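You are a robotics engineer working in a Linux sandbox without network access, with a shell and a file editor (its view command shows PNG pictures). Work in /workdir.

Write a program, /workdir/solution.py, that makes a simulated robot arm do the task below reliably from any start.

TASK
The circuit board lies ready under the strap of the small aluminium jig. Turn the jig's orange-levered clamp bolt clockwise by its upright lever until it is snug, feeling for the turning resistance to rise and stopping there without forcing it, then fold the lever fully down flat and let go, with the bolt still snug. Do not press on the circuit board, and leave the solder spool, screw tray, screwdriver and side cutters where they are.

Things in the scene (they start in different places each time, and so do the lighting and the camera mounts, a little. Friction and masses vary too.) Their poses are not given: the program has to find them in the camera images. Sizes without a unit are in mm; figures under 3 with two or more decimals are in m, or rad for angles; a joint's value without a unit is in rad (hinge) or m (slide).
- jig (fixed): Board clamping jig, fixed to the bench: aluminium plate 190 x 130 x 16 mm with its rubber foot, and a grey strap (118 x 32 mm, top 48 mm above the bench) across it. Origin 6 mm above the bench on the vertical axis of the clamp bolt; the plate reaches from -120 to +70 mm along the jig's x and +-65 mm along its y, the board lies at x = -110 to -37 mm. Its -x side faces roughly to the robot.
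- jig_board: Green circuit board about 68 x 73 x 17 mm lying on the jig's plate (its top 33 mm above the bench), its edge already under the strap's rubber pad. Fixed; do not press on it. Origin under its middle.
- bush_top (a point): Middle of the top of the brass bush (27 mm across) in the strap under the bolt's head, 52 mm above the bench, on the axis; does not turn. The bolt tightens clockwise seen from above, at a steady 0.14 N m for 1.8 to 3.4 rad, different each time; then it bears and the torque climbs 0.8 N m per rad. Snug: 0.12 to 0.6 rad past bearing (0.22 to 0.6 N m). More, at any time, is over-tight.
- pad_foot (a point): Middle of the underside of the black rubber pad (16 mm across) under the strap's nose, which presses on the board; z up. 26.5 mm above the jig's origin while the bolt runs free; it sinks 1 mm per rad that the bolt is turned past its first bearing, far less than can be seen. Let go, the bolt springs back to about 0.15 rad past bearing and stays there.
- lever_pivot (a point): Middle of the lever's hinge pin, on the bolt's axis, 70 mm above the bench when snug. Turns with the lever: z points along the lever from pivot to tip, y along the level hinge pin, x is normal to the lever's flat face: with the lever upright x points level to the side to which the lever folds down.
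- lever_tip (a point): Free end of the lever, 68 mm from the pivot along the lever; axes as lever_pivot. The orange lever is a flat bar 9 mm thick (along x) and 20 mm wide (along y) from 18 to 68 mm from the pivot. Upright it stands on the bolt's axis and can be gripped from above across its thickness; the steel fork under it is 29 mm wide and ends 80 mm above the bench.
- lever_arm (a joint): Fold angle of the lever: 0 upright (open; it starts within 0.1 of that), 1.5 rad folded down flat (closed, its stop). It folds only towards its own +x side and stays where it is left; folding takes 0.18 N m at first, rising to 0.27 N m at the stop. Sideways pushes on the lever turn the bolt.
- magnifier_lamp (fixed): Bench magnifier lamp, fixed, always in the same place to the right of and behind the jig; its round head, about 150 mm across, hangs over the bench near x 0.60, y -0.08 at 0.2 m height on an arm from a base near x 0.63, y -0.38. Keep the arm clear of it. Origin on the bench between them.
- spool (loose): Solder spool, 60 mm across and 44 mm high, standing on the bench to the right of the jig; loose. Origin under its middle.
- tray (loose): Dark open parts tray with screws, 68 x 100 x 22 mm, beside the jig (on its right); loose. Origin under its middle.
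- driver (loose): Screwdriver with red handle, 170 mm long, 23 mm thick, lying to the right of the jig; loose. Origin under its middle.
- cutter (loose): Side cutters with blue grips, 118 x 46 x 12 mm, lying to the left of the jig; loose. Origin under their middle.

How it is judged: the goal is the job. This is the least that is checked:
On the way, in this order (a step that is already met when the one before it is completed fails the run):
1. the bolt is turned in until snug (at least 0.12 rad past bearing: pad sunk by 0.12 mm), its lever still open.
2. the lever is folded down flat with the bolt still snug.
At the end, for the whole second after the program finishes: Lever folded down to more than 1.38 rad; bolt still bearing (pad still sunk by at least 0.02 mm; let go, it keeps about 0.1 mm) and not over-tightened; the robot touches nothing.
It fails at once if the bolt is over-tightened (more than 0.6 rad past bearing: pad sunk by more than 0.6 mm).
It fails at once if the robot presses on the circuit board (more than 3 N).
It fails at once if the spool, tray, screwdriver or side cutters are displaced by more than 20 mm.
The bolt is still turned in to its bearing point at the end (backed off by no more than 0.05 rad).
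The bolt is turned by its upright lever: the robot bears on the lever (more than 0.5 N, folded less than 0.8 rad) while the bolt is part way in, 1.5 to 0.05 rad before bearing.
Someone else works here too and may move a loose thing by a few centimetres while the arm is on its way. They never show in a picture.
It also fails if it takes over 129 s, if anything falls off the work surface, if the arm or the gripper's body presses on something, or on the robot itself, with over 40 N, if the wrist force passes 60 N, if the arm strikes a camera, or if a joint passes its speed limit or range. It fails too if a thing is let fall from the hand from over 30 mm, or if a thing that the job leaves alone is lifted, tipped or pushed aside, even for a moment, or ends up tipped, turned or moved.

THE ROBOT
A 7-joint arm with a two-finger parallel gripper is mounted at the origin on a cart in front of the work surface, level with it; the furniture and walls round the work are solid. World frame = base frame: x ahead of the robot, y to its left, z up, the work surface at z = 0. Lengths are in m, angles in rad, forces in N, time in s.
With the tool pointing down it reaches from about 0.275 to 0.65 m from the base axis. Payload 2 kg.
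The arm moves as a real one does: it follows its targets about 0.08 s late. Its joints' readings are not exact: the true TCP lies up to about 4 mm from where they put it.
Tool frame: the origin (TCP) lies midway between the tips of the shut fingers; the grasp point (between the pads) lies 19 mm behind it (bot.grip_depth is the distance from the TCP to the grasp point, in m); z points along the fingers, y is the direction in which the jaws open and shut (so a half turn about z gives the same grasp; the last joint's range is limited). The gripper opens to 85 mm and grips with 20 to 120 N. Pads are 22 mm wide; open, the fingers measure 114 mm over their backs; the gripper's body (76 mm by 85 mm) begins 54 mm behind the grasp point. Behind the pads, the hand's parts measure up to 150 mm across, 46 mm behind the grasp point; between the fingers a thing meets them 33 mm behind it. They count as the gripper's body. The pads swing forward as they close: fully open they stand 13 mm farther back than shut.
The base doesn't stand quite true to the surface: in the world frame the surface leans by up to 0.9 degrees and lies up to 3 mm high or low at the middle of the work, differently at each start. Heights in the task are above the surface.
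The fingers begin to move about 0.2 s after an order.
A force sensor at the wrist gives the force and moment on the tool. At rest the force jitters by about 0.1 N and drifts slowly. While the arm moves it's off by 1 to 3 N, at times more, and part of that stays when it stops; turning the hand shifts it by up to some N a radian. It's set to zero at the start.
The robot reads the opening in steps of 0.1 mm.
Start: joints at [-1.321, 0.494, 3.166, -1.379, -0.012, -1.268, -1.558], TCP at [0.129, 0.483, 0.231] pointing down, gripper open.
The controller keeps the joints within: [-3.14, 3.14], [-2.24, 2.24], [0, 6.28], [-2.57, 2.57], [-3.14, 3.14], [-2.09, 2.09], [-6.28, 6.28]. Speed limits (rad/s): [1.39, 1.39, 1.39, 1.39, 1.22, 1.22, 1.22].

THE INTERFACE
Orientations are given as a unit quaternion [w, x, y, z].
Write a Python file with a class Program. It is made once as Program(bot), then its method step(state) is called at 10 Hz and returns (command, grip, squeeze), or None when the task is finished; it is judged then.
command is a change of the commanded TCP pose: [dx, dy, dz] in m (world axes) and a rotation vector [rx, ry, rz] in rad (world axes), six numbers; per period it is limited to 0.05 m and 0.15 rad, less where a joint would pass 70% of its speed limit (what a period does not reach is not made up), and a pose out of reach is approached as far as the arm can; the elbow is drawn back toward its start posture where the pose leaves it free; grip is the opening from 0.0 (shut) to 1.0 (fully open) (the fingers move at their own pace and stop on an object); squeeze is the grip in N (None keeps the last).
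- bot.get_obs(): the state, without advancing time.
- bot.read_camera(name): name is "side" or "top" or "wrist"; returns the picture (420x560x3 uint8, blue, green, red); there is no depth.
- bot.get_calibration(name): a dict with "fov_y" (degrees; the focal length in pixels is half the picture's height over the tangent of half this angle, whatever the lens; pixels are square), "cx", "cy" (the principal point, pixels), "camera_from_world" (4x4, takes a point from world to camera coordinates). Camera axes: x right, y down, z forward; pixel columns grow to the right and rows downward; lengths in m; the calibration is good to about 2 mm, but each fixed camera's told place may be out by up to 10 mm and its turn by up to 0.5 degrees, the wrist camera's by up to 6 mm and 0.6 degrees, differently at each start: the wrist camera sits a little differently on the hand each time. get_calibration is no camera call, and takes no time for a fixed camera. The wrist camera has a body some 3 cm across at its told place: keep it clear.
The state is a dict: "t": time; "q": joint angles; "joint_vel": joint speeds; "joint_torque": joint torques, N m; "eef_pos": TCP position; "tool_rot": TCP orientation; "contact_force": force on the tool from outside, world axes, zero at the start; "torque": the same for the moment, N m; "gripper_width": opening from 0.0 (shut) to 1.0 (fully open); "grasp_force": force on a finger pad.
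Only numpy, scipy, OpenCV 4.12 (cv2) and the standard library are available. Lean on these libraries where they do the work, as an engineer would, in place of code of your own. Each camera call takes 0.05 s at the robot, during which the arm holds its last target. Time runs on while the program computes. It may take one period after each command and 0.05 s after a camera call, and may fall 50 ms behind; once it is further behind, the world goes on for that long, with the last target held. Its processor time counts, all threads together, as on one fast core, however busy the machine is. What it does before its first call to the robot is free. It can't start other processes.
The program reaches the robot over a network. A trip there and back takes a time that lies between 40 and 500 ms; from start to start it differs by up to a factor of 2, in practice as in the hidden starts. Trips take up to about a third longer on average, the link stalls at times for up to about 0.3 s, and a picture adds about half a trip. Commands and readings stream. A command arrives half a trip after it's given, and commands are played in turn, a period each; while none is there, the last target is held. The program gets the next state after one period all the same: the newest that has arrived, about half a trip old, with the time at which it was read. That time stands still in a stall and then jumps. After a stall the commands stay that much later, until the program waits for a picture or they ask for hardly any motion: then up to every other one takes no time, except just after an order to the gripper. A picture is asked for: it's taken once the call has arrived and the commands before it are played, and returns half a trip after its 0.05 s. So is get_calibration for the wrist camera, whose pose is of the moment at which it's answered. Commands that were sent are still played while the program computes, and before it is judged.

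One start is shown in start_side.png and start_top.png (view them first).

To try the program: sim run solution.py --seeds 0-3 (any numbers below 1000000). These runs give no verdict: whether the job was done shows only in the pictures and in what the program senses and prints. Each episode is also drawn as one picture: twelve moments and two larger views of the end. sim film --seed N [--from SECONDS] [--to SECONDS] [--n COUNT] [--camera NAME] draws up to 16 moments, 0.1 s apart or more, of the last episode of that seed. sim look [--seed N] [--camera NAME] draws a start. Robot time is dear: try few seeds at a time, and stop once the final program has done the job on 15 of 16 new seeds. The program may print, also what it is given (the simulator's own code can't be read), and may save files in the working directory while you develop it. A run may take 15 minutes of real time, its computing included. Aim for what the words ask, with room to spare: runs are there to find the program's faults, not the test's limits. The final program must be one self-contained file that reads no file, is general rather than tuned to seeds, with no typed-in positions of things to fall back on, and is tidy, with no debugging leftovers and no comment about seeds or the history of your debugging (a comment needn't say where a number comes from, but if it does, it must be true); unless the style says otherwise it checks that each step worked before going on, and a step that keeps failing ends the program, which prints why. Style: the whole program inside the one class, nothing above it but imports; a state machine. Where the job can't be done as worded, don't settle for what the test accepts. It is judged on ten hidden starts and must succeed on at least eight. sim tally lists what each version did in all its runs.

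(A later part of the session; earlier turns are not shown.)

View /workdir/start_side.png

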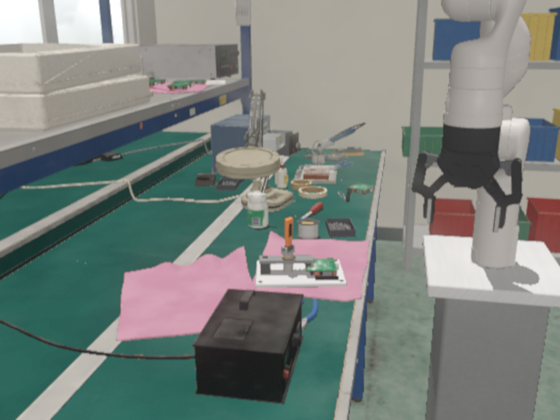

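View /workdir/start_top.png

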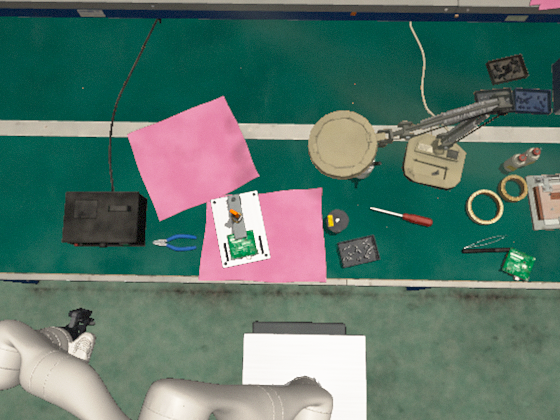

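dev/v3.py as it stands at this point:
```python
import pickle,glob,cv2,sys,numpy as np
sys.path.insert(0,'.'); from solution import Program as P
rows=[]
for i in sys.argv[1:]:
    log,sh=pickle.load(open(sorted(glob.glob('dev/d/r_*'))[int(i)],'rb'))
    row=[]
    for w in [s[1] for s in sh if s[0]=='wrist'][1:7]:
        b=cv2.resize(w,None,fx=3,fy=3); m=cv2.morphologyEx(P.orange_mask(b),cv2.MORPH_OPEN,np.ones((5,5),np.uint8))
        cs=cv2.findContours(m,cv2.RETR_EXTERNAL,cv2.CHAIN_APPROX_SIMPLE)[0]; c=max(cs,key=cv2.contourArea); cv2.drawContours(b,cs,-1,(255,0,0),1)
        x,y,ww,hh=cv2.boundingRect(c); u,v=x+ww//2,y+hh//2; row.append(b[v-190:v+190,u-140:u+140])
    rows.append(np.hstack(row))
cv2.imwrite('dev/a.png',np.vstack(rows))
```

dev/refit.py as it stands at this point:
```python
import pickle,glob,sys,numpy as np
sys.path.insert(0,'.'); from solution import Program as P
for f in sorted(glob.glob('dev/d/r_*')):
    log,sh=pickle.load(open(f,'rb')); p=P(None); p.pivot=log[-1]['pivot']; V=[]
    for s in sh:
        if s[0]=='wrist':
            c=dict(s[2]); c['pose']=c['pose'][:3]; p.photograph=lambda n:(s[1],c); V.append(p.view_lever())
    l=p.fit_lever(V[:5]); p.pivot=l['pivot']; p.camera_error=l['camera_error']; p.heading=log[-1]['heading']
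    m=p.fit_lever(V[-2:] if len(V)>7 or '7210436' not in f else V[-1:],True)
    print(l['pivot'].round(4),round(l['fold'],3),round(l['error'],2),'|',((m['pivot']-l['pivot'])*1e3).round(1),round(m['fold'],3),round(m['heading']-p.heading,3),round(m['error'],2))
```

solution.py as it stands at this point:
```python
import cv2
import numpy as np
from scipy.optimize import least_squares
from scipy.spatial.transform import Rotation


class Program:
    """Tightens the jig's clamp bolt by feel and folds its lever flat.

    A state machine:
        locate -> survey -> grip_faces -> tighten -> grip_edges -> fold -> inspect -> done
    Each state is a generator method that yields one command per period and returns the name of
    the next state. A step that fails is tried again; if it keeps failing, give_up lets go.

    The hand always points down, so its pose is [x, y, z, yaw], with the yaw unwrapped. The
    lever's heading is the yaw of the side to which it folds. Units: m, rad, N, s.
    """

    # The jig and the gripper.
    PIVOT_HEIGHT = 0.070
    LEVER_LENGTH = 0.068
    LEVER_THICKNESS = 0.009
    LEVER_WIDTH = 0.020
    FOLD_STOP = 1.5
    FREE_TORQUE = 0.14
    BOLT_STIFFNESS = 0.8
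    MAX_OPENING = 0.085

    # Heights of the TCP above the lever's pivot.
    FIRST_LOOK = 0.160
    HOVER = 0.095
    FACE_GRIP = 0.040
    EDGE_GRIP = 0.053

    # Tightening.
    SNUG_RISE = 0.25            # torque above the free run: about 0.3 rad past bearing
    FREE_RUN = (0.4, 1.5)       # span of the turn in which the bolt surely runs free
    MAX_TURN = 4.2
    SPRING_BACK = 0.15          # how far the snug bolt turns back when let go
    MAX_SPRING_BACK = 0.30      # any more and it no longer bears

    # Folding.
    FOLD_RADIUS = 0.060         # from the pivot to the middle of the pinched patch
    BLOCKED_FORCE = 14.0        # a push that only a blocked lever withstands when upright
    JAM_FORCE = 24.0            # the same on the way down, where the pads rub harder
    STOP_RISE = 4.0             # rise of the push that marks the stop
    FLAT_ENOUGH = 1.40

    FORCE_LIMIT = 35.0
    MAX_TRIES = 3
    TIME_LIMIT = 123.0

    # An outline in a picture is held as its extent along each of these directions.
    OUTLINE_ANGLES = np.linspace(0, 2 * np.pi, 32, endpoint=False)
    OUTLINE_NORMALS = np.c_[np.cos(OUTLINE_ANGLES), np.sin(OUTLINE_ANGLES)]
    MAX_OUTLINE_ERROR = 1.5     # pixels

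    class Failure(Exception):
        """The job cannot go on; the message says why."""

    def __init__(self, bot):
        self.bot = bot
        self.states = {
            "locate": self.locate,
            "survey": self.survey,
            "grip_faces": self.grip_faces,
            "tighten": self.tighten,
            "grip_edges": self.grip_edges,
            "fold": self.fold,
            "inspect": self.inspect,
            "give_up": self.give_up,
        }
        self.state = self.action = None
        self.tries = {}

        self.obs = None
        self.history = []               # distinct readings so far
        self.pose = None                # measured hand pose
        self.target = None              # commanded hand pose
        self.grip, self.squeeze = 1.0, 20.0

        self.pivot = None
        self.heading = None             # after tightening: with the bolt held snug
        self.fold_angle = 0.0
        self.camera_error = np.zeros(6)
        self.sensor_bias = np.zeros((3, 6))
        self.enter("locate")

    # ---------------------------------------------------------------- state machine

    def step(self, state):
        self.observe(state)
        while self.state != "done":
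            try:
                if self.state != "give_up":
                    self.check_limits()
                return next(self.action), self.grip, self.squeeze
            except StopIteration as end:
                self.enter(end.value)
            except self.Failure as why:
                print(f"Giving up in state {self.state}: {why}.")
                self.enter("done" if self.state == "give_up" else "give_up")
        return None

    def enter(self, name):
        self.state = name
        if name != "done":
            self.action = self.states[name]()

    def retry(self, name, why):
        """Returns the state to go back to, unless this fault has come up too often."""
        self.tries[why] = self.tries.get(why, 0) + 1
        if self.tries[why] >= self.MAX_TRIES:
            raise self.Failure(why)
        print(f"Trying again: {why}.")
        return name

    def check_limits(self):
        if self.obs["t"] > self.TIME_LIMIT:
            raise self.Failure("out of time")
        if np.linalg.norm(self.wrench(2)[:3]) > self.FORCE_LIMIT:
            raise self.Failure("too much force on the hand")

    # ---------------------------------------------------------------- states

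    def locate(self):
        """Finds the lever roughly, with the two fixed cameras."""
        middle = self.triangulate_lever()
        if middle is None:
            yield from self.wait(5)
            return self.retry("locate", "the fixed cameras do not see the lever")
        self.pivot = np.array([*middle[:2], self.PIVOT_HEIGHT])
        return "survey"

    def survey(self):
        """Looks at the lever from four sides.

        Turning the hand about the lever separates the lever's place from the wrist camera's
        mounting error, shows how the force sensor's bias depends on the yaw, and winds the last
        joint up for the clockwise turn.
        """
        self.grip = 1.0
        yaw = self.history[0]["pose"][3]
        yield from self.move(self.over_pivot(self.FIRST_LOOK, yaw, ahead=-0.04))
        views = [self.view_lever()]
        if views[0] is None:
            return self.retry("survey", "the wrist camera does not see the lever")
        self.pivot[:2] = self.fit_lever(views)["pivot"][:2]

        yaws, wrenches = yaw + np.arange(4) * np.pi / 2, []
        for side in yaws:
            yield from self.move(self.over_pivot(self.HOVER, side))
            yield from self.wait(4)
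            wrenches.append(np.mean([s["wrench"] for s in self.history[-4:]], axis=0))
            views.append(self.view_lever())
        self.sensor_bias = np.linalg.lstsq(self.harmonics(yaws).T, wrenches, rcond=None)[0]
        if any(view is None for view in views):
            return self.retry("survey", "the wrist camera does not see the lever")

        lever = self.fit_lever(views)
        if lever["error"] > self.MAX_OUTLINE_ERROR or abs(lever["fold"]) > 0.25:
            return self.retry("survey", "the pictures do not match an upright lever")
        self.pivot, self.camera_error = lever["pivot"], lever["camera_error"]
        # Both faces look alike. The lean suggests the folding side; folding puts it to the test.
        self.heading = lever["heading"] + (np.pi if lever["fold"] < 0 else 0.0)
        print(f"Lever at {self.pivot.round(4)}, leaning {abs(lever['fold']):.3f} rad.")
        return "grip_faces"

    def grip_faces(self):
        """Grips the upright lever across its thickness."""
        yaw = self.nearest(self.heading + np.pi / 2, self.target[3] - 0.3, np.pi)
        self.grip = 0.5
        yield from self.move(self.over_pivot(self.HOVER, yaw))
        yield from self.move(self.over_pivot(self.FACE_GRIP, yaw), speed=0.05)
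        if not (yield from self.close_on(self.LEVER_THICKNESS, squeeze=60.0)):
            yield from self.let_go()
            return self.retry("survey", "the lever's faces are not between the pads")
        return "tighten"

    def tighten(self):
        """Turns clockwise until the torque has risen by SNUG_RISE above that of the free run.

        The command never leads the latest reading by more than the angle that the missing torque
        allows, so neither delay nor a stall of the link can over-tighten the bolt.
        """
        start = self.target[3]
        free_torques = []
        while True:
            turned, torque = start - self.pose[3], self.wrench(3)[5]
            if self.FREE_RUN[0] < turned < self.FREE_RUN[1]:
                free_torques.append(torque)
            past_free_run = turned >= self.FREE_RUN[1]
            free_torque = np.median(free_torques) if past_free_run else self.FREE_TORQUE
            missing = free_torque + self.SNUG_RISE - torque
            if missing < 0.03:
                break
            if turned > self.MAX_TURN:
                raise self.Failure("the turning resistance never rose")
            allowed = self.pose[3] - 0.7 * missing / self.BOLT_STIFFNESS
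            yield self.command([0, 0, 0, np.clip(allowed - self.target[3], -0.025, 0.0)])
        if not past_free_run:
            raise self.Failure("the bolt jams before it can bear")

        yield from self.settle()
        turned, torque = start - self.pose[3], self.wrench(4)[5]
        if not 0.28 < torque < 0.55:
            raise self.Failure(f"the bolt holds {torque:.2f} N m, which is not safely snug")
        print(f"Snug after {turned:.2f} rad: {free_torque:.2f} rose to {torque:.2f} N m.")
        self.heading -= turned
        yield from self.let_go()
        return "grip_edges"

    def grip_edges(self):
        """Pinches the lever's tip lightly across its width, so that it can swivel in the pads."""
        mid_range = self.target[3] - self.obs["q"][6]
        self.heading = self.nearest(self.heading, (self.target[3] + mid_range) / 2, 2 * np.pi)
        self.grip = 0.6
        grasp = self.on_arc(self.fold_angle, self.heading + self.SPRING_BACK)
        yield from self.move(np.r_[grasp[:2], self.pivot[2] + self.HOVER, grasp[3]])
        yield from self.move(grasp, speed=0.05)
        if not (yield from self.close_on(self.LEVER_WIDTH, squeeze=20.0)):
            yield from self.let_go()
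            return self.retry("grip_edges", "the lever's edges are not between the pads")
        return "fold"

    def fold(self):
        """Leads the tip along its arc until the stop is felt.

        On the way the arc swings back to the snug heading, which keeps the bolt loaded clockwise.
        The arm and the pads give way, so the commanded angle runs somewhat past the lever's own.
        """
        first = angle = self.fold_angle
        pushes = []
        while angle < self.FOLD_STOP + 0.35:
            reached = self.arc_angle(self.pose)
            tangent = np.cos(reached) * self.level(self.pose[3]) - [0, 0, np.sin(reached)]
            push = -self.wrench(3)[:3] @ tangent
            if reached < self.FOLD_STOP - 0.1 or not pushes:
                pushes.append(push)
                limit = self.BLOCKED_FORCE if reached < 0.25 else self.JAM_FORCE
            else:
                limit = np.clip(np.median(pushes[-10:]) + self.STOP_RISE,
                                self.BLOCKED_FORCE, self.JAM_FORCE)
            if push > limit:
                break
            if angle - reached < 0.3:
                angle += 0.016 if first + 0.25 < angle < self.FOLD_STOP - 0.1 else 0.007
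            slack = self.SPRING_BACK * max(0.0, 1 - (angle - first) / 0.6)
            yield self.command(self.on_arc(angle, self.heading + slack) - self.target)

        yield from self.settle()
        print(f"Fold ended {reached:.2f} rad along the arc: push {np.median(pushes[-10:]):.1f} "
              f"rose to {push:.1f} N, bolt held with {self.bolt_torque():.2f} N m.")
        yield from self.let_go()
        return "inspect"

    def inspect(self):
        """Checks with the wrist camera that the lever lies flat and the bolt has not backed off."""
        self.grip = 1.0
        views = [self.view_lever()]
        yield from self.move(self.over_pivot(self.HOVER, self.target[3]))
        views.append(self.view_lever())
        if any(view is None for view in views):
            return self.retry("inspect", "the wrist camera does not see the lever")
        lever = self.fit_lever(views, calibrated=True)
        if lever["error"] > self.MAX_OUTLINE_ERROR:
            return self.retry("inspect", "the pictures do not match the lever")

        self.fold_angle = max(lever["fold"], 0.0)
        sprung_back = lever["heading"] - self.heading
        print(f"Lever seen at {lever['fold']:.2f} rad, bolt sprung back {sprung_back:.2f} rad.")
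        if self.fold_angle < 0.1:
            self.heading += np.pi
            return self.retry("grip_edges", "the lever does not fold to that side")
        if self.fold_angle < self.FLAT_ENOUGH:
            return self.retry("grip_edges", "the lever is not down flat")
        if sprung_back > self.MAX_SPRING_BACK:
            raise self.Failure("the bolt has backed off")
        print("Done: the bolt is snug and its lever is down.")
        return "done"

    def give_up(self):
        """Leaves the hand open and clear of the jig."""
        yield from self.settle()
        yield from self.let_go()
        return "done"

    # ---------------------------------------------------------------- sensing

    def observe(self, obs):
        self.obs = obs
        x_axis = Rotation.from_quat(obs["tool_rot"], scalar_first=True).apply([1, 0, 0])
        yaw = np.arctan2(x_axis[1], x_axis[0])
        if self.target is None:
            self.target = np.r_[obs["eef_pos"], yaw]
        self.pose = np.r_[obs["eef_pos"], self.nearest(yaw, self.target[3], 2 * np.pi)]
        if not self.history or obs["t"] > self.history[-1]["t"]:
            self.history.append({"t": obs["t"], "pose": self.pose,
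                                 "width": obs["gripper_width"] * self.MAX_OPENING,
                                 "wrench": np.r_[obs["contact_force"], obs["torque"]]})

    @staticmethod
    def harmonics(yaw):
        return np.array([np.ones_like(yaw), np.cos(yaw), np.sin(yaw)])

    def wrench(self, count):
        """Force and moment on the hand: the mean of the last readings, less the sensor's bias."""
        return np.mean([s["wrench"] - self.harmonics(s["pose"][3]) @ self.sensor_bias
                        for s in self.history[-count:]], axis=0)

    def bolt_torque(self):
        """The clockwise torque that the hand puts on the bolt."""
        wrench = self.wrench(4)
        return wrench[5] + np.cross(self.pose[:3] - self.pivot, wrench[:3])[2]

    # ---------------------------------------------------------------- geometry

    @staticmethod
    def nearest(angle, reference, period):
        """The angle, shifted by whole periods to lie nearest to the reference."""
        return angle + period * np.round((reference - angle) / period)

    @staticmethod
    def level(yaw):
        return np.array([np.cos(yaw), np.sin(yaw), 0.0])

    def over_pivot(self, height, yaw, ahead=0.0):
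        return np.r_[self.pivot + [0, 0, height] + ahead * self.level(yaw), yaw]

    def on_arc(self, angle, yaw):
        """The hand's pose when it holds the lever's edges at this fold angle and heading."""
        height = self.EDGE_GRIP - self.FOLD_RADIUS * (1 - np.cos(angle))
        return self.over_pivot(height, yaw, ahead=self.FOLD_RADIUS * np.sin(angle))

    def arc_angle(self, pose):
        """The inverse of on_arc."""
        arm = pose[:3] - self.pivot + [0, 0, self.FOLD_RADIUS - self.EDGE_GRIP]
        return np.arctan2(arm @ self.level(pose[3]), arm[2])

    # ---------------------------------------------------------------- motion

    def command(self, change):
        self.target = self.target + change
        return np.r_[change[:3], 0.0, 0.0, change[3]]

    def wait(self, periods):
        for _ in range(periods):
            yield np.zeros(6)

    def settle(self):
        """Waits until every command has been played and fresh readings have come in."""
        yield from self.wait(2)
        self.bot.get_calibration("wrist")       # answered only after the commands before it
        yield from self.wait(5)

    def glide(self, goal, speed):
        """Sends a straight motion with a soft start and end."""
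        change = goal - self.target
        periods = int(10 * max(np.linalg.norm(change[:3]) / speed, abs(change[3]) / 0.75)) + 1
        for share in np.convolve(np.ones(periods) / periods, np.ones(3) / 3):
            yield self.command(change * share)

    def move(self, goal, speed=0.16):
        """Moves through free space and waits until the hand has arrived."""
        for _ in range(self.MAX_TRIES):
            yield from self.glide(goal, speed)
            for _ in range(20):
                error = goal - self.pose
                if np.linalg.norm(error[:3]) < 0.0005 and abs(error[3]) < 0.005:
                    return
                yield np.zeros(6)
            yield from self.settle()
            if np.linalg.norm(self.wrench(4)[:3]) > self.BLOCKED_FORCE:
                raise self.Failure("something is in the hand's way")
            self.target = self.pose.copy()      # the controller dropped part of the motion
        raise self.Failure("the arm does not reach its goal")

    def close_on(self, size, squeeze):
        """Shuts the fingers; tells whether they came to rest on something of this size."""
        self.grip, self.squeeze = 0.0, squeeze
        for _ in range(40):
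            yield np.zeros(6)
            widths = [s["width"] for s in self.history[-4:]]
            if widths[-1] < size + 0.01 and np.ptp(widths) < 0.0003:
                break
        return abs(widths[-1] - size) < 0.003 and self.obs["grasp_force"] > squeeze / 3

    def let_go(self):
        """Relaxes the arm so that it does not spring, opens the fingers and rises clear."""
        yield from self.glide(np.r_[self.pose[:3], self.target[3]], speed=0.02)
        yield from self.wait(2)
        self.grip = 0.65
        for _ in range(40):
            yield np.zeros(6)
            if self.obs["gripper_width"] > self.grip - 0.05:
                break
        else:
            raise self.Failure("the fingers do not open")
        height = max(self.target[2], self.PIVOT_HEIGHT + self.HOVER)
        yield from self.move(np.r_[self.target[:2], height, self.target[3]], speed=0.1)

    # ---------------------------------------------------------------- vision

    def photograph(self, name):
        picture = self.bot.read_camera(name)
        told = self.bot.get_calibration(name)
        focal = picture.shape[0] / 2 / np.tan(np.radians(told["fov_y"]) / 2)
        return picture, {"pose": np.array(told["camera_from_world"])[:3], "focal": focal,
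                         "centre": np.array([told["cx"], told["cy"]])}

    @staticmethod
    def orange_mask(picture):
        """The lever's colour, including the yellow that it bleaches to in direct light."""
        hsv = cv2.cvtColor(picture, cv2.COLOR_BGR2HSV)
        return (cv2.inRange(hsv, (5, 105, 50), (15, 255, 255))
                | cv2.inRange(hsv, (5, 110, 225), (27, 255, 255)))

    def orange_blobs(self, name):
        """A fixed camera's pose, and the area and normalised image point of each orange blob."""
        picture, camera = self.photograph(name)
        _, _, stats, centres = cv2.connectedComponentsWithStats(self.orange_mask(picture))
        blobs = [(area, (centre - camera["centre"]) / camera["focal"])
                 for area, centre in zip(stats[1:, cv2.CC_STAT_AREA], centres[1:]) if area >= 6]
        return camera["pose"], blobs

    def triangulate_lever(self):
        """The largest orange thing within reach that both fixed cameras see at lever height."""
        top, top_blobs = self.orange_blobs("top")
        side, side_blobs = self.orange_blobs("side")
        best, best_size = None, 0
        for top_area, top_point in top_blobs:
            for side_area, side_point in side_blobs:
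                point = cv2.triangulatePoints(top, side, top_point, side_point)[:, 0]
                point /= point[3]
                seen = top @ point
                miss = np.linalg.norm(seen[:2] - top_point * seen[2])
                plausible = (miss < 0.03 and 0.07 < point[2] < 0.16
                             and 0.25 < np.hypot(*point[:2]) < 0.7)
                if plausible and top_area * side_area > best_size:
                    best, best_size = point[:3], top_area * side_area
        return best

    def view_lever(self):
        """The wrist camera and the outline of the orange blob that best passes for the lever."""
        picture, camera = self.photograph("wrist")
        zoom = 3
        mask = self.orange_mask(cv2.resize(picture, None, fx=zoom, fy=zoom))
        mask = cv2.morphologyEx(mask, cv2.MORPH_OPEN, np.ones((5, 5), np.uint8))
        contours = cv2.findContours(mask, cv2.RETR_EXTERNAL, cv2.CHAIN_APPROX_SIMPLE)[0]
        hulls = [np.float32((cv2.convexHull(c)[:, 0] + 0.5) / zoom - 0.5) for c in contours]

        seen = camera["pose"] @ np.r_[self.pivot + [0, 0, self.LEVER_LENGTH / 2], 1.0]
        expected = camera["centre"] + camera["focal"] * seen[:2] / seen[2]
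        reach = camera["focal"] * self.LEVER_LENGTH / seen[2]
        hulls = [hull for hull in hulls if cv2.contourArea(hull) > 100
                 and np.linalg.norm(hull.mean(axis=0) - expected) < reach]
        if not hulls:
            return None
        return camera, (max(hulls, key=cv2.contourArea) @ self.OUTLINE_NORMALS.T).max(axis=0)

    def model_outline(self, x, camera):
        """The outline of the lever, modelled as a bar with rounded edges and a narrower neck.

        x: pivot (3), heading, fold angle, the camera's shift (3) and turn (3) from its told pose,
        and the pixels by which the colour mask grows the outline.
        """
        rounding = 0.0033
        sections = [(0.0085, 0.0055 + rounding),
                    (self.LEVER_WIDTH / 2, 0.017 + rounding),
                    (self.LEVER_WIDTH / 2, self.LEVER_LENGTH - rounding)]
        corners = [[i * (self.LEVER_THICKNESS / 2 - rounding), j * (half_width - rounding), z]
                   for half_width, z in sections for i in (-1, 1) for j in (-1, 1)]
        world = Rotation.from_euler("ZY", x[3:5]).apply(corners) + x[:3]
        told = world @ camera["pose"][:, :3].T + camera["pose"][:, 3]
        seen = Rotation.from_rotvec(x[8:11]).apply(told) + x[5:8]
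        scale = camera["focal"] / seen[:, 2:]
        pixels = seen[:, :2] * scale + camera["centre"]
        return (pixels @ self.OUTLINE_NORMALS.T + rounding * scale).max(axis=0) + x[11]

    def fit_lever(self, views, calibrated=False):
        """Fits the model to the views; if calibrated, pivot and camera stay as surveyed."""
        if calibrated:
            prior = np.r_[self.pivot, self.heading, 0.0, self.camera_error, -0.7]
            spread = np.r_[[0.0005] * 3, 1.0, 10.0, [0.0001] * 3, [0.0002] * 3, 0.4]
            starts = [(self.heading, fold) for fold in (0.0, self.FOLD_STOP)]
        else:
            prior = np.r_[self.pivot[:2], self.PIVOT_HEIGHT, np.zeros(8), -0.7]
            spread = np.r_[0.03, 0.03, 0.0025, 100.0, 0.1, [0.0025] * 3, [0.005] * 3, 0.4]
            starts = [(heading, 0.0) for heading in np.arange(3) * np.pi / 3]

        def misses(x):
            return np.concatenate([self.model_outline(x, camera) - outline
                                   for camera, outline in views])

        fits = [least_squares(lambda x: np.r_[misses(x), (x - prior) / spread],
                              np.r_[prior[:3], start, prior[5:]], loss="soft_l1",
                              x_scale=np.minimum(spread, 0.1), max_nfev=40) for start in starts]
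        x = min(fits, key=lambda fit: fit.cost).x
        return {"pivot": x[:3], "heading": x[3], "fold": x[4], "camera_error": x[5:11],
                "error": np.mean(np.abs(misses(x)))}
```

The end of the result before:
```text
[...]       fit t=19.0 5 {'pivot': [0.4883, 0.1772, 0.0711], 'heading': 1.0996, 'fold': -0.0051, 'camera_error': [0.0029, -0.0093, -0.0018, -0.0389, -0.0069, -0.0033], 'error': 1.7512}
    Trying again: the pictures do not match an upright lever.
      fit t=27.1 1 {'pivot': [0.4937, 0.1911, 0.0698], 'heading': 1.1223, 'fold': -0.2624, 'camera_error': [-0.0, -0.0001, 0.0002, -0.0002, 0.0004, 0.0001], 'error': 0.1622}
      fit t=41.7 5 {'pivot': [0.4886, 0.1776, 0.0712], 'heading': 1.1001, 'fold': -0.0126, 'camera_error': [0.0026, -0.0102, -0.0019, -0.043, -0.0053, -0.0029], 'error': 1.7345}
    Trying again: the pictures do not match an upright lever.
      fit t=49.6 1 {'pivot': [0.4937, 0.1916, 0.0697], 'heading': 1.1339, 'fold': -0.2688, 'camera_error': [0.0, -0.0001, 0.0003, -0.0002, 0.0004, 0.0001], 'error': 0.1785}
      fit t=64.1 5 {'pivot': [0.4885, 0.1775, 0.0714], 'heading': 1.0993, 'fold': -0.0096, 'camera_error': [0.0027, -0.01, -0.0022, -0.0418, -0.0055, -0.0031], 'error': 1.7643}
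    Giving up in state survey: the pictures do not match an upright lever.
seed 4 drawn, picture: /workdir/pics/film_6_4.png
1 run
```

```bash
cd /workdir; sed -i 's/\[1:7\]/[0:6]/' dev/v3.py; python3 dev/v3.py -1
```

View /workdir/dev/a.png

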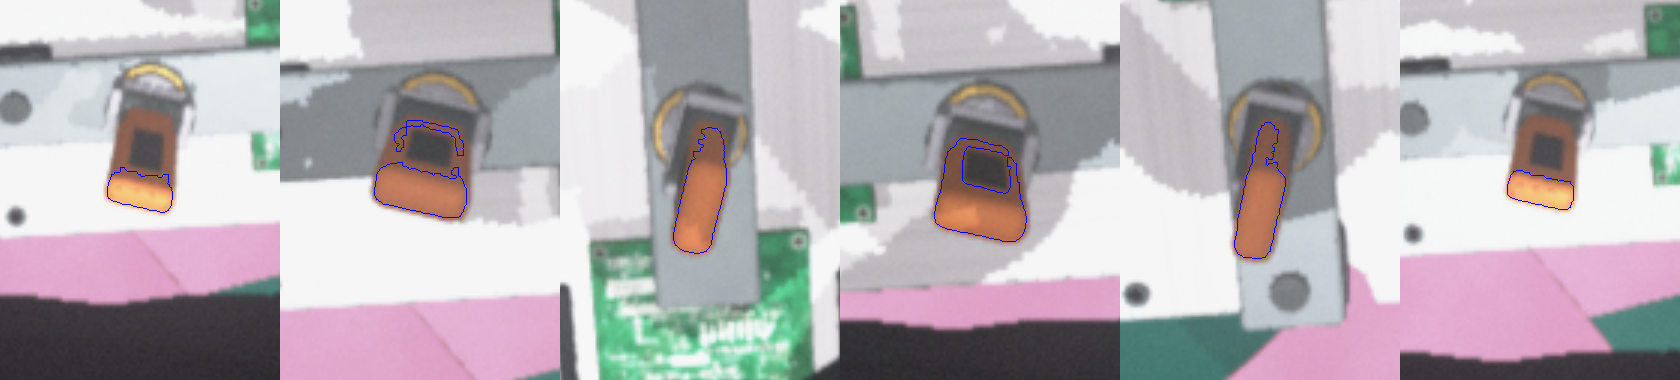

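```bash
cd /workdir; cat > dev/col.py <<'E'
import pickle,glob,cv2,sys,numpy as np
sys.path.insert(0,'.'); from solution import Program as P
np.set_printoptions(linewidth=250)
fs=sorted(glob.glob('dev/d/r_*'))
for f in (fs[4],fs[2]):
  log,sh=pickle.load(open(f,'rb'))
  for s in sh[2:4]:
    im=s[1]; m=P.orange_mask(im); k,l,st,ce=cv2.connectedComponentsWithStats(m); i=1+np.argmax(st[1:,4]); u,v=ce[i].astype(int)
    print(np.percentile(im.reshape(-1,3),[1,10],axis=0)); h=cv2.cvtColor(im,cv2.COLOR_BGR2HSV)
    col=im[v-45:v+16:2,u].astype(int); print(np.c_[col,h[v-45:v+16:2,u],col[:,2]-col[:,0]].T)
cv2.imwrite('dev/a.png',np.hstack([x[1] for x in pickle.load(open(fs[4],'rb'))[1][:3]]))
E
python3 dev/col.py
```

View /workdir/dev/a.png

```text
[[32. 29. 28.]
 [38. 35. 34.]]
[[141 216 125 137 165 176 148 108 126 100  83  85  83  81  81  81  80  79  79  83  86  89 112 121 124 117 232 247 247 240 213]
 [138 210 146 200 159 168 142 107 123 105  99 100  94  80  76  78  77  77  78  93 101 110 168 190 200 184 236 246 246 234 180]
 [136 202 159 219 161 170 143 104 120 128 140 143 129  82  78  78  80  77  79 125 147 171 242 243 245 245 245 246 246 242 229]
 [108 103  19  23 130 128 125  98 105   5   8   8   7 165 132 120 150 120 150   7   7   8  13  17  19  16   9 120 120 158 160]
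 [  9  17  55  95   9  12  10   9  12  56 104 103  91   6  16   9  10   6   3  86 106 122 137 128 126 133  14   1   1   8  55]
 [141 216 159 219 165 176 148 108 126 128 140 143 129  82  81  81  80  79  79 125 147 171 242 243 245 245 245 247 247 242 229]
 [ -5 -14  34  82  -4  -6  -5  -4  -6  28  57  58  46   1  -3  -3   0  -2   0  42  61  82 130 122 121 128  13  -1  -1   2  16]]
[[31. 29. 27.]
 [37. 35. 34.]]
[[200 201 203 192 135 122  98 132 142 146  91  93  89  74  77  73  73  72  71  74  77  81  84  92  93  99  94  96  89 200 246]
 [196 198 199 189 132 120 137 140 136 139  88  91  91  90  90  73  70  70  68  71  85  96 103 119 125 131 125 123 115 206 246]
 [200 201 203 191 127 118 159 147 137 139  88  87  94 129 129  84  71  71  70  72 113 135 149 184 195 202 195 191 177 218 246]
 [150 150 150 140 101 105  19  16 125 120 120 100  12   9   7   0 130 135 140 130   7   8   9   9   9   9   9   9   9  10   0]
 [  5   4   5   4  15   8  98  26  11  12   8  16  14 109 103  33  10   7  11  10  81 102 111 128 133 130 132 127 127  21   0]
 [200 201 203 192 135 122 159 147 142 146  91  93  94 129 129  84  73  72  71  74 113 135 149 184 195 202 195 191 177 218 246]
 [  0   0   0  -1  -8  -4  61  15  -5  -7  -3  -6   5  55  52  11  -2  -1  -1  -2  36  54  65  92 102 103 101  95  88  18   0]]
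[[27. 25. 23.]
 [34. 32. 30.]]
[[143 147 145 146 148 123  91  93  77  87 116 155  76  65  44  40  40  41  44  36  38  37  51  65  76  77  80  82  85  88  91]
 [143 145 144 148 147 122  92  91  80  87 115 154  75  64  64  67  69  69  68  65  65  68  86 116 132 134 140 141 146 152 157]
 [140 144 143 145 144 119  87  86  82  87 115 153  74  71 104 113 116 117 118 115 115 116 152 207 225 229 233 235 237 240 242]
 [ 90 110 105  70  98  98  84  99  18   0 120 105 105 176  10  11  11  11  10  11  11  12  10  11  11  11  12  12  12  13  13]
 [  5   5   4   5   7   8  14  19  16   0   2   3   7  25 147 165 167 166 160 175 171 174 169 175 169 169 167 166 164 162 159]
 [143 147 145 148 148 123  92  93  82  87 116 155  76  71 104 113 116 117 118 115 115 116 152 207 225 229 233 235 237 240 242]
 [ -3  -3  -2  -1  -4  -4  -4  -7   5   0  -1  -2  -2   6  60  73  76  76  74  79  77  79 101 142 149 152 153 153 152 152 151]]
[[28. 26. 25.]
 [35. 33. 32.]]
[[150 153 152 103 107  80  78 116 139 128  67  57  40  40  43  46  41  37  43  56  74  89  98 102 104 105 106 107 110 110 115]
 [150 154 152 103 106  78  76 115 138 127  66  64  68  69  70  74  70  67  72  95 129 155 170 175 178 181 184 186 188 191 196]
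 [148 151 149  99 100  75  75 115 138 126  62  84 114 118 120 123 122 119 125 166 222 242 246 246 246 246 246 246 246 246 246]
 [ 90  80  90  90  94 102 110 120 120 105  96   8  11  11  11  11  11  11  11  11  11  13  15  15  16  16  17  17  17  18  19]
 [  3   5   5  10  17  16  10   2   2   4  19  82 166 169 164 160 169 176 167 169 170 161 153 149 147 146 145 144 141 141 136]
 [150 154 152 103 107  80  78 116 139 128  67  84 114 118 120 123 122 119 125 166 222 242 246 246 246 246 246 246 246 246 246]
 [ -2  -2  -3  -4  -7  -5  -3  -1  -1  -2  -5  27  74  78  77  77  81  82  82 110 148 153 148 144 142 141 140 139 136 136 131]]
```

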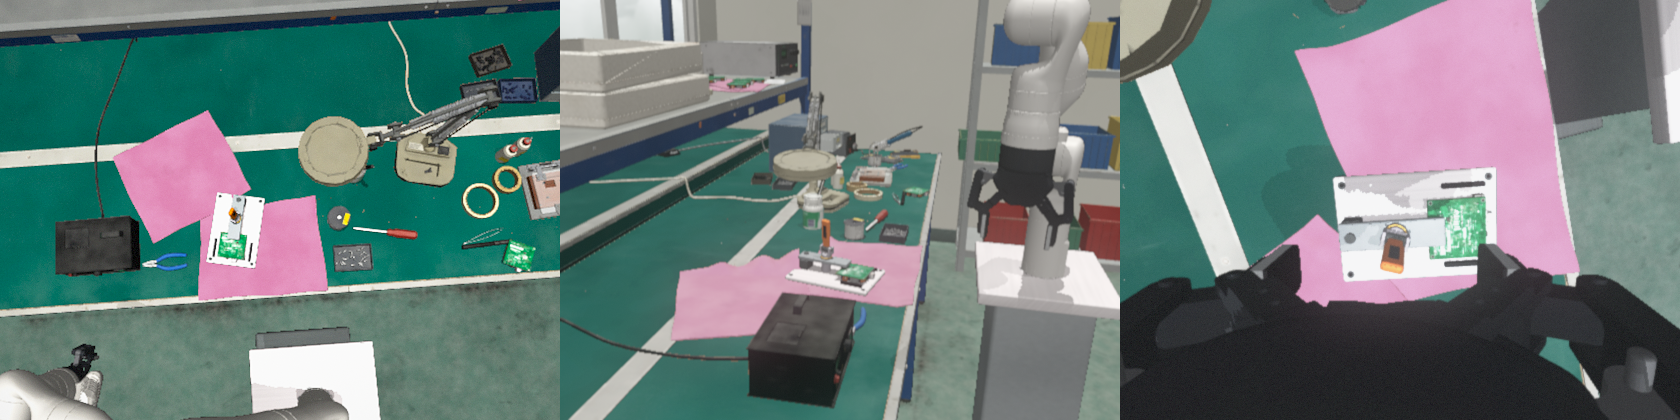

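```bash
cd /workdir; python3 - <<'E'
s=open('solution.py').read()
a=s.index('        """The lever\'s colour'); b=s.index('    def orange_blobs')
s=s[:a]+'''        """The lever's colour, including the yellow that it bleaches to in direct light.

        Red minus blue stands in for saturation, which glare from the plate washes out.
        """
        hue, _, value = cv2.split(cv2.cvtColor(picture, cv2.COLOR_BGR2HSV))
        warmth = cv2.subtract(picture[..., 2], picture[..., 0])
        shaded = (hue <= 14) & (warmth >= 32)
        bleached = (hue <= 27) & (warmth >= 105) & (value >= 225)
        return np.uint8((hue >= 4) & (shaded | bleached))

'''+s[b:]
s=s.replace("self.camera_error, -0.7]","self.camera_error, 0.0]").replace("np.zeros(8), -0.7]","np.zeros(9)]").replace("* 3, 0.4]","* 3, 0.5]")
open('solution.py','w').write(s)
E
sed -i 's/^    m=p.fit_lever/    it=iter(sh[:2]); p.photograph=lambda n:(lambda s:(s[1],dict(s[2],pose=s[2]["pose"][:3])))(next(it)); print(p.triangulate_lever().round(3),l["camera_error"].round(4),end=" ")\n&/' dev/refit.py; python3 dev/refit.py; sed -i 's/\[0:6\]/[:7][-6:]/' dev/v3.py; python3 dev/v3.py 1 2 3 4
```

View /workdir/dev/a.png

```text
[0.474 0.144 0.097] [ 0.0049  0.0013 -0.0031 -0.0075 -0.0082  0.003 ] [0.4687 0.1482 0.0742] -0.076 0.21 | [-0.3  0.1  0. ] 1.516 0.193 0.16
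[0.48  0.172 0.112] [ 0.0026 -0.0002 -0.0008  0.0012 -0.0043  0.0011] [0.4813 0.1796 0.0708] -0.097 0.32 | [-0.3  0.4  0.2] 1.442 0.197 0.34
[0.458 0.153 0.098] [ 0.0025  0.003  -0.001  -0.0002  0.0024  0.0035] [0.4475 0.1504 0.0716] -0.088 0.32 | [0.4 0.9 0.1] 1.519 0.182 0.31
[ 0.424 -0.223  0.133] [-0.0021  0.002  -0.     -0.0014 -0.0019  0.    ] [0.4624 0.2171 0.0704] -0.036 0.24 | [-0.3 -0.   0.3] 1.494 0.203 0.39
[0.487 0.177 0.104] [ 0.0018 -0.0025 -0.0006 -0.0024 -0.0004 -0.0001] 
Traceback (most recent call last):
  File "/workdir/dev/refit.py", line 10, in <module>
    m=p.fit_lever(V[-2:] if len(V)>7 or '7210436' not in f else V[-1:],True)
  File "/workdir/solution.py", line 500, in fit_lever
    fits = [least_squares(lambda x: np.r_[misses(x), (x - prior) / spread],
            ~~~~~~~~~~~~~^^^^^^^^^^^^^^^^^^^^^^^^^^^^^^^^^^^^^^^^^^^^^^^^^^
ValueError: Initial guess is outside of provided bounds
```

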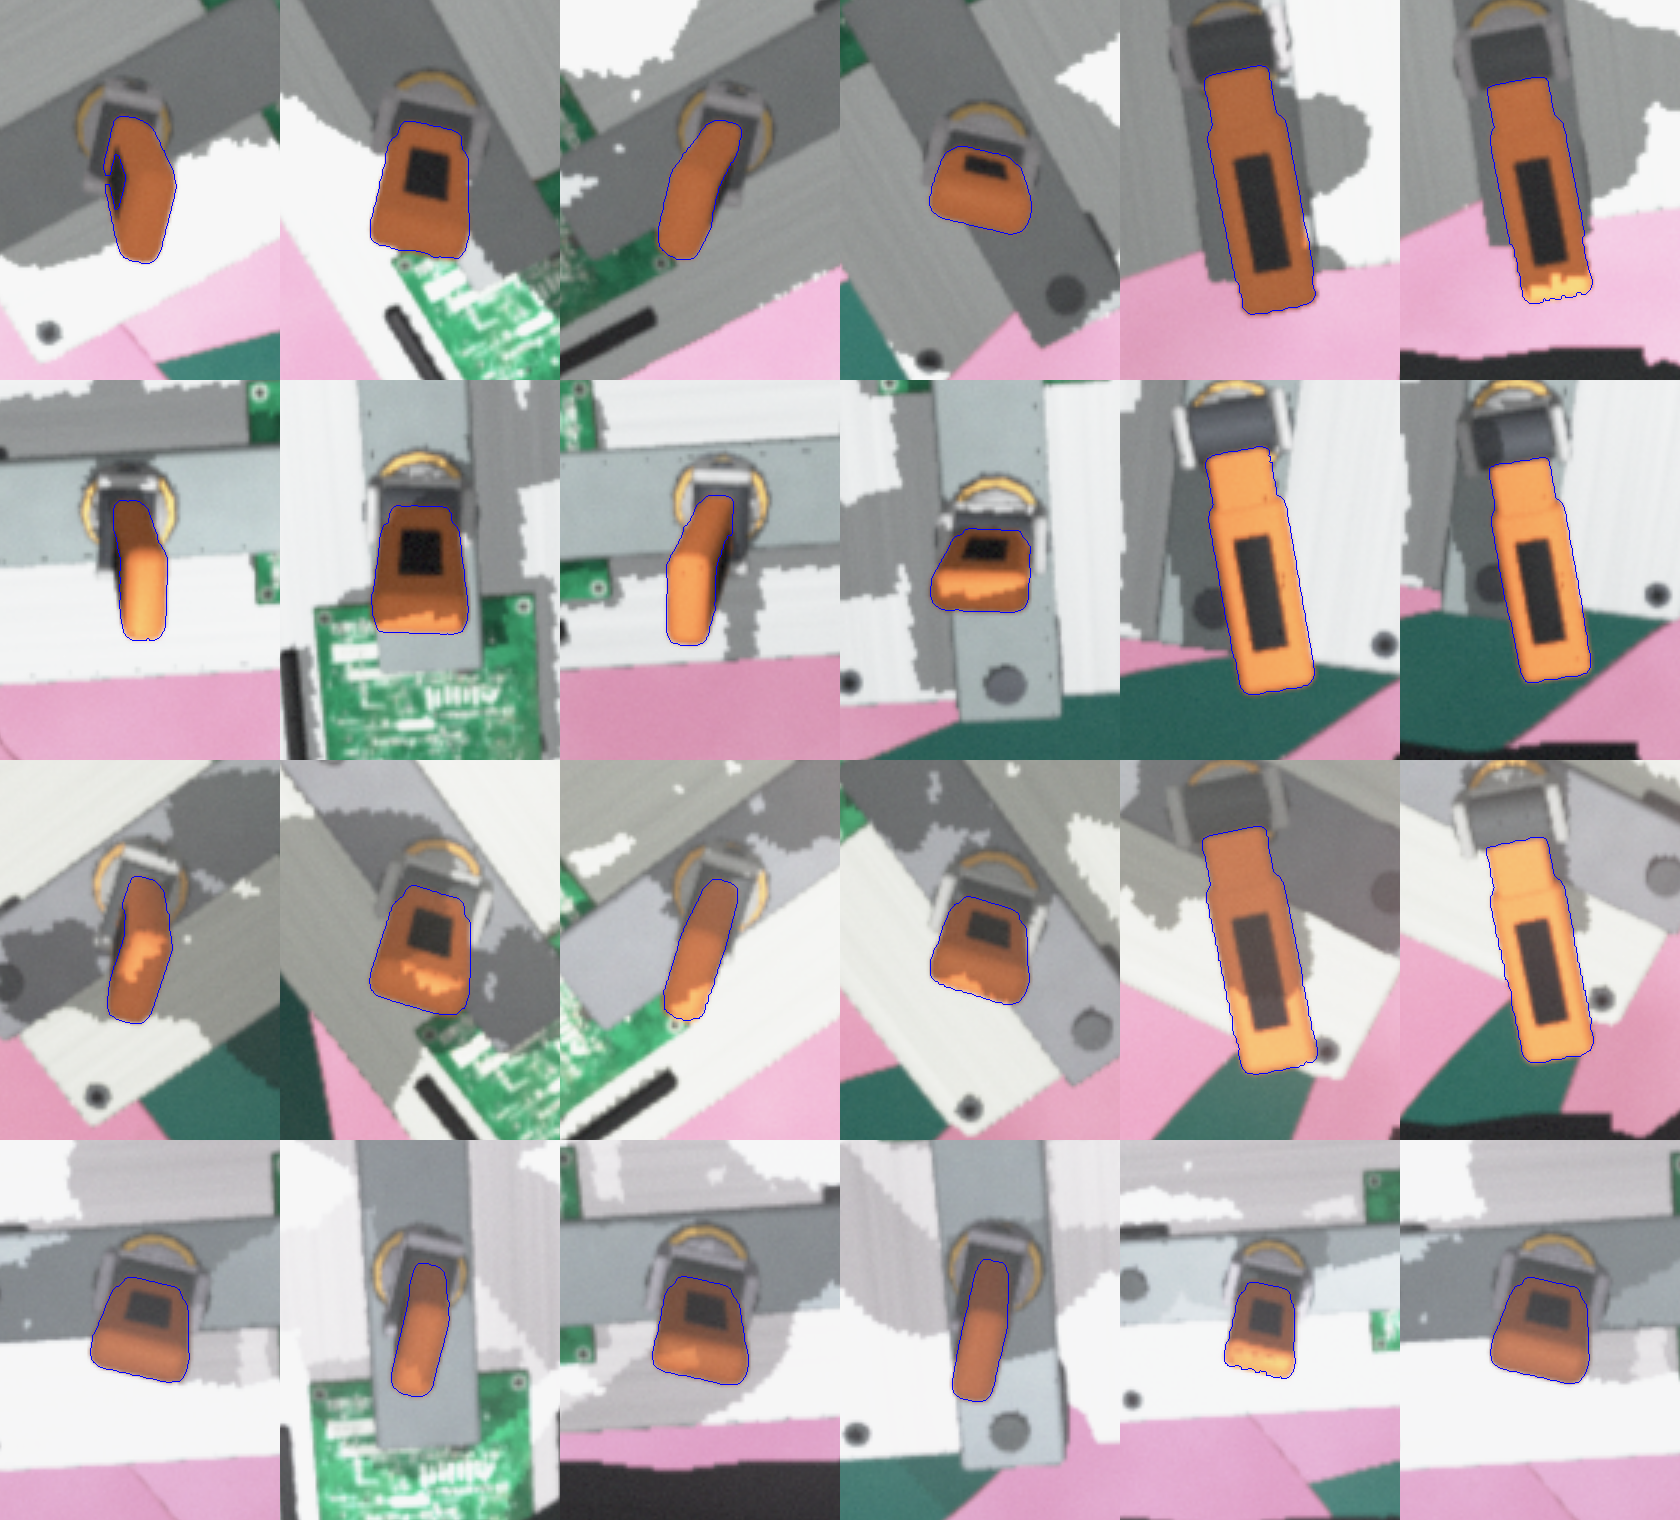

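```bash
cd /workdir; python3 - <<'E'
s=open('solution.py').read()
a=s.index('    def orange_blobs'); b=s.index('    def view_lever')
s=s[:a]+'''    def orange_blobs(self, picture):
        """The centres of the picture's orange blobs."""
        _, _, stats, centres = cv2.connectedComponentsWithStats(self.orange_mask(picture))
        return centres[1:][stats[1:, cv2.CC_STAT_AREA] >= 6]

    @staticmethod
    def metal_share(picture, centre, size):
        """How much of a square patch of the picture is bare, light metal."""
        patch = cv2.getRectSubPix(picture, (size, size), tuple(centre))
        hsv = cv2.cvtColor(patch, cv2.COLOR_BGR2HSV)
        return np.mean(cv2.inRange(hsv, (0, 0, 90), (180, 45, 255)) > 0)

    def triangulate_lever(self):
        """The orange thing that both fixed cameras see at lever height, above the jig's plate."""
        top_picture, top = self.photograph("top")
        side_picture, side = self.photograph("side")
        side_points = (self.orange_blobs(side_picture) - side["centre"]) / side["focal"]
        best, best_score = None, 0.0
        for centre in self.orange_blobs(top_picture):
            top_point = (centre - top["centre"]) / top["focal"]
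            for side_point in side_points:
                point = cv2.triangulatePoints(top["pose"], side["pose"], top_point, side_point)
                point = point[:, 0] / point[3, 0]
                seen = top["pose"] @ point
                miss = np.linalg.norm(seen[:2] - top_point * seen[2])
                if miss > 0.03 or not (0.06 < point[2] < 0.16 and np.hypot(*point[:2]) < 0.7):
                    continue
                metal = self.metal_share(top_picture, centre, int(0.09 * top["focal"] / seen[2]))
                score = metal - miss - abs(point[2] - self.PIVOT_HEIGHT - self.LEVER_LENGTH / 2)
                if metal > 0.45 and score > best_score:
                    best, best_score = point[:3], score
        return best

'''+s[b:]
open('solution.py','w').write(s)
E
sed -i 's/p.heading=log\[-1\]\[.heading.\]/& or 0./' dev/refit.py; python3 dev/refit.py
for i in $(seq 20 35); do sim look --seed $i --camera top >/dev/null; sim look --seed $i --camera top > /dev/null & wait; cp pics/look_$i.png dev/d/top_$i.png; break; done
for i in $(seq 21 35); do sim look --seed $i --camera top >/dev/null; cp pics/look_$i.png dev/d/top_$i.png; done
cat > dev/tops.py <<'E'
import glob,cv2,sys,numpy as np
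sys.path.insert(0,'.'); from solution import Program as P
p=P(None); T=[]
for f in sorted(glob.glob('dev/d/top_*')):
    im=cv2.imread(f); k,l,st,ce=cv2.connectedComponentsWithStats(p.orange_mask(im))
    print(f,sorted([(round(float(p.metal_share(im,c,36)),2),c.round().tolist(),int(a)) for c,a in zip(ce[1:],st[1:,4]) if a>=6])[::-1][:3]); T.append(cv2.resize(im[110:300,150:400],None,fx=1.6,fy=1.6))
cv2.imwrite('dev/a.png',np.vstack([np.hstack(T[i:i+4]) for i in range(0,16,4)]))
E
python3 dev/tops.py
```

View /workdir/dev/a.png

```text
[0.474 0.144 0.097] [ 0.0049  0.0013 -0.0031 -0.0075 -0.0082  0.003 ] [0.4687 0.1482 0.0742] -0.076 0.21 | [-0.3  0.1  0. ] 1.516 0.193 0.16
[0.48  0.172 0.112] [ 0.0026 -0.0002 -0.0008  0.0012 -0.0043  0.0011] [0.4813 0.1796 0.0708] -0.097 0.32 | [-0.3  0.4  0.2] 1.442 0.197 0.34
[0.458 0.153 0.098] [ 0.0025  0.003  -0.001  -0.0002  0.0024  0.0035] [0.4475 0.1504 0.0716] -0.088 0.32 | [0.4 0.9 0.1] 1.519 0.182 0.31
[0.458 0.228 0.112] [-0.0021  0.002  -0.     -0.0014 -0.0019  0.    ] [0.4624 0.2171 0.0704] -0.036 0.24 | [-0.3 -0.   0.3] 1.494 0.203 0.39
[0.487 0.177 0.104] [ 0.0018 -0.0025 -0.0006 -0.0024 -0.0004 -0.0001] [0.4861 0.1729 0.0702] 0.072 0.22 | [-0. -0.  0.] 0.073 1.071 0.15
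cp: cannot stat 'pics/look_20.png': No such file or directory
cp: cannot stat 'pics/look_21.png': No such file or directory
cp: cannot stat 'pics/look_22.png': No such file or directory
cp: cannot stat 'pics/look_23.png': No such file or directory
cp: cannot stat 'pics/look_24.png': No such file or directory
cp: cannot stat 'pics/look_25.png': No such file or directory
cp: cannot stat 'pics/look_26.png': No such file or directory
cp: cannot stat 'pics/look_27.png': No such file or directory
cp: cannot stat 'pics/look_28.png': No such file or directory
cp: cannot stat 'pics/look_29.png': No such file or directory
cp: cannot stat 'pics/look_30.png': No such file or directory
cp: cannot stat 'pics/look_31.png': No such file or directory
cp: cannot stat 'pics/look_32.png': No such file or directory
cp: cannot stat 'pics/look_33.png': No such file or directory
cp: cannot stat 'pics/look_34.png': No such file or directory
cp: cannot stat 'pics/look_35.png': No such file or directory
Traceback (most recent call last):
  File "/workdir/dev/tops.py", line 7, in <module>
    cv2.imwrite('dev/a.png',np.vstack([np.hstack(T[i:i+4]) for i in range(0,16,4)]))
                                       ~~~~~~~~~^^^^^^^^^^
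ValueError: need at least one array to concatenate
```

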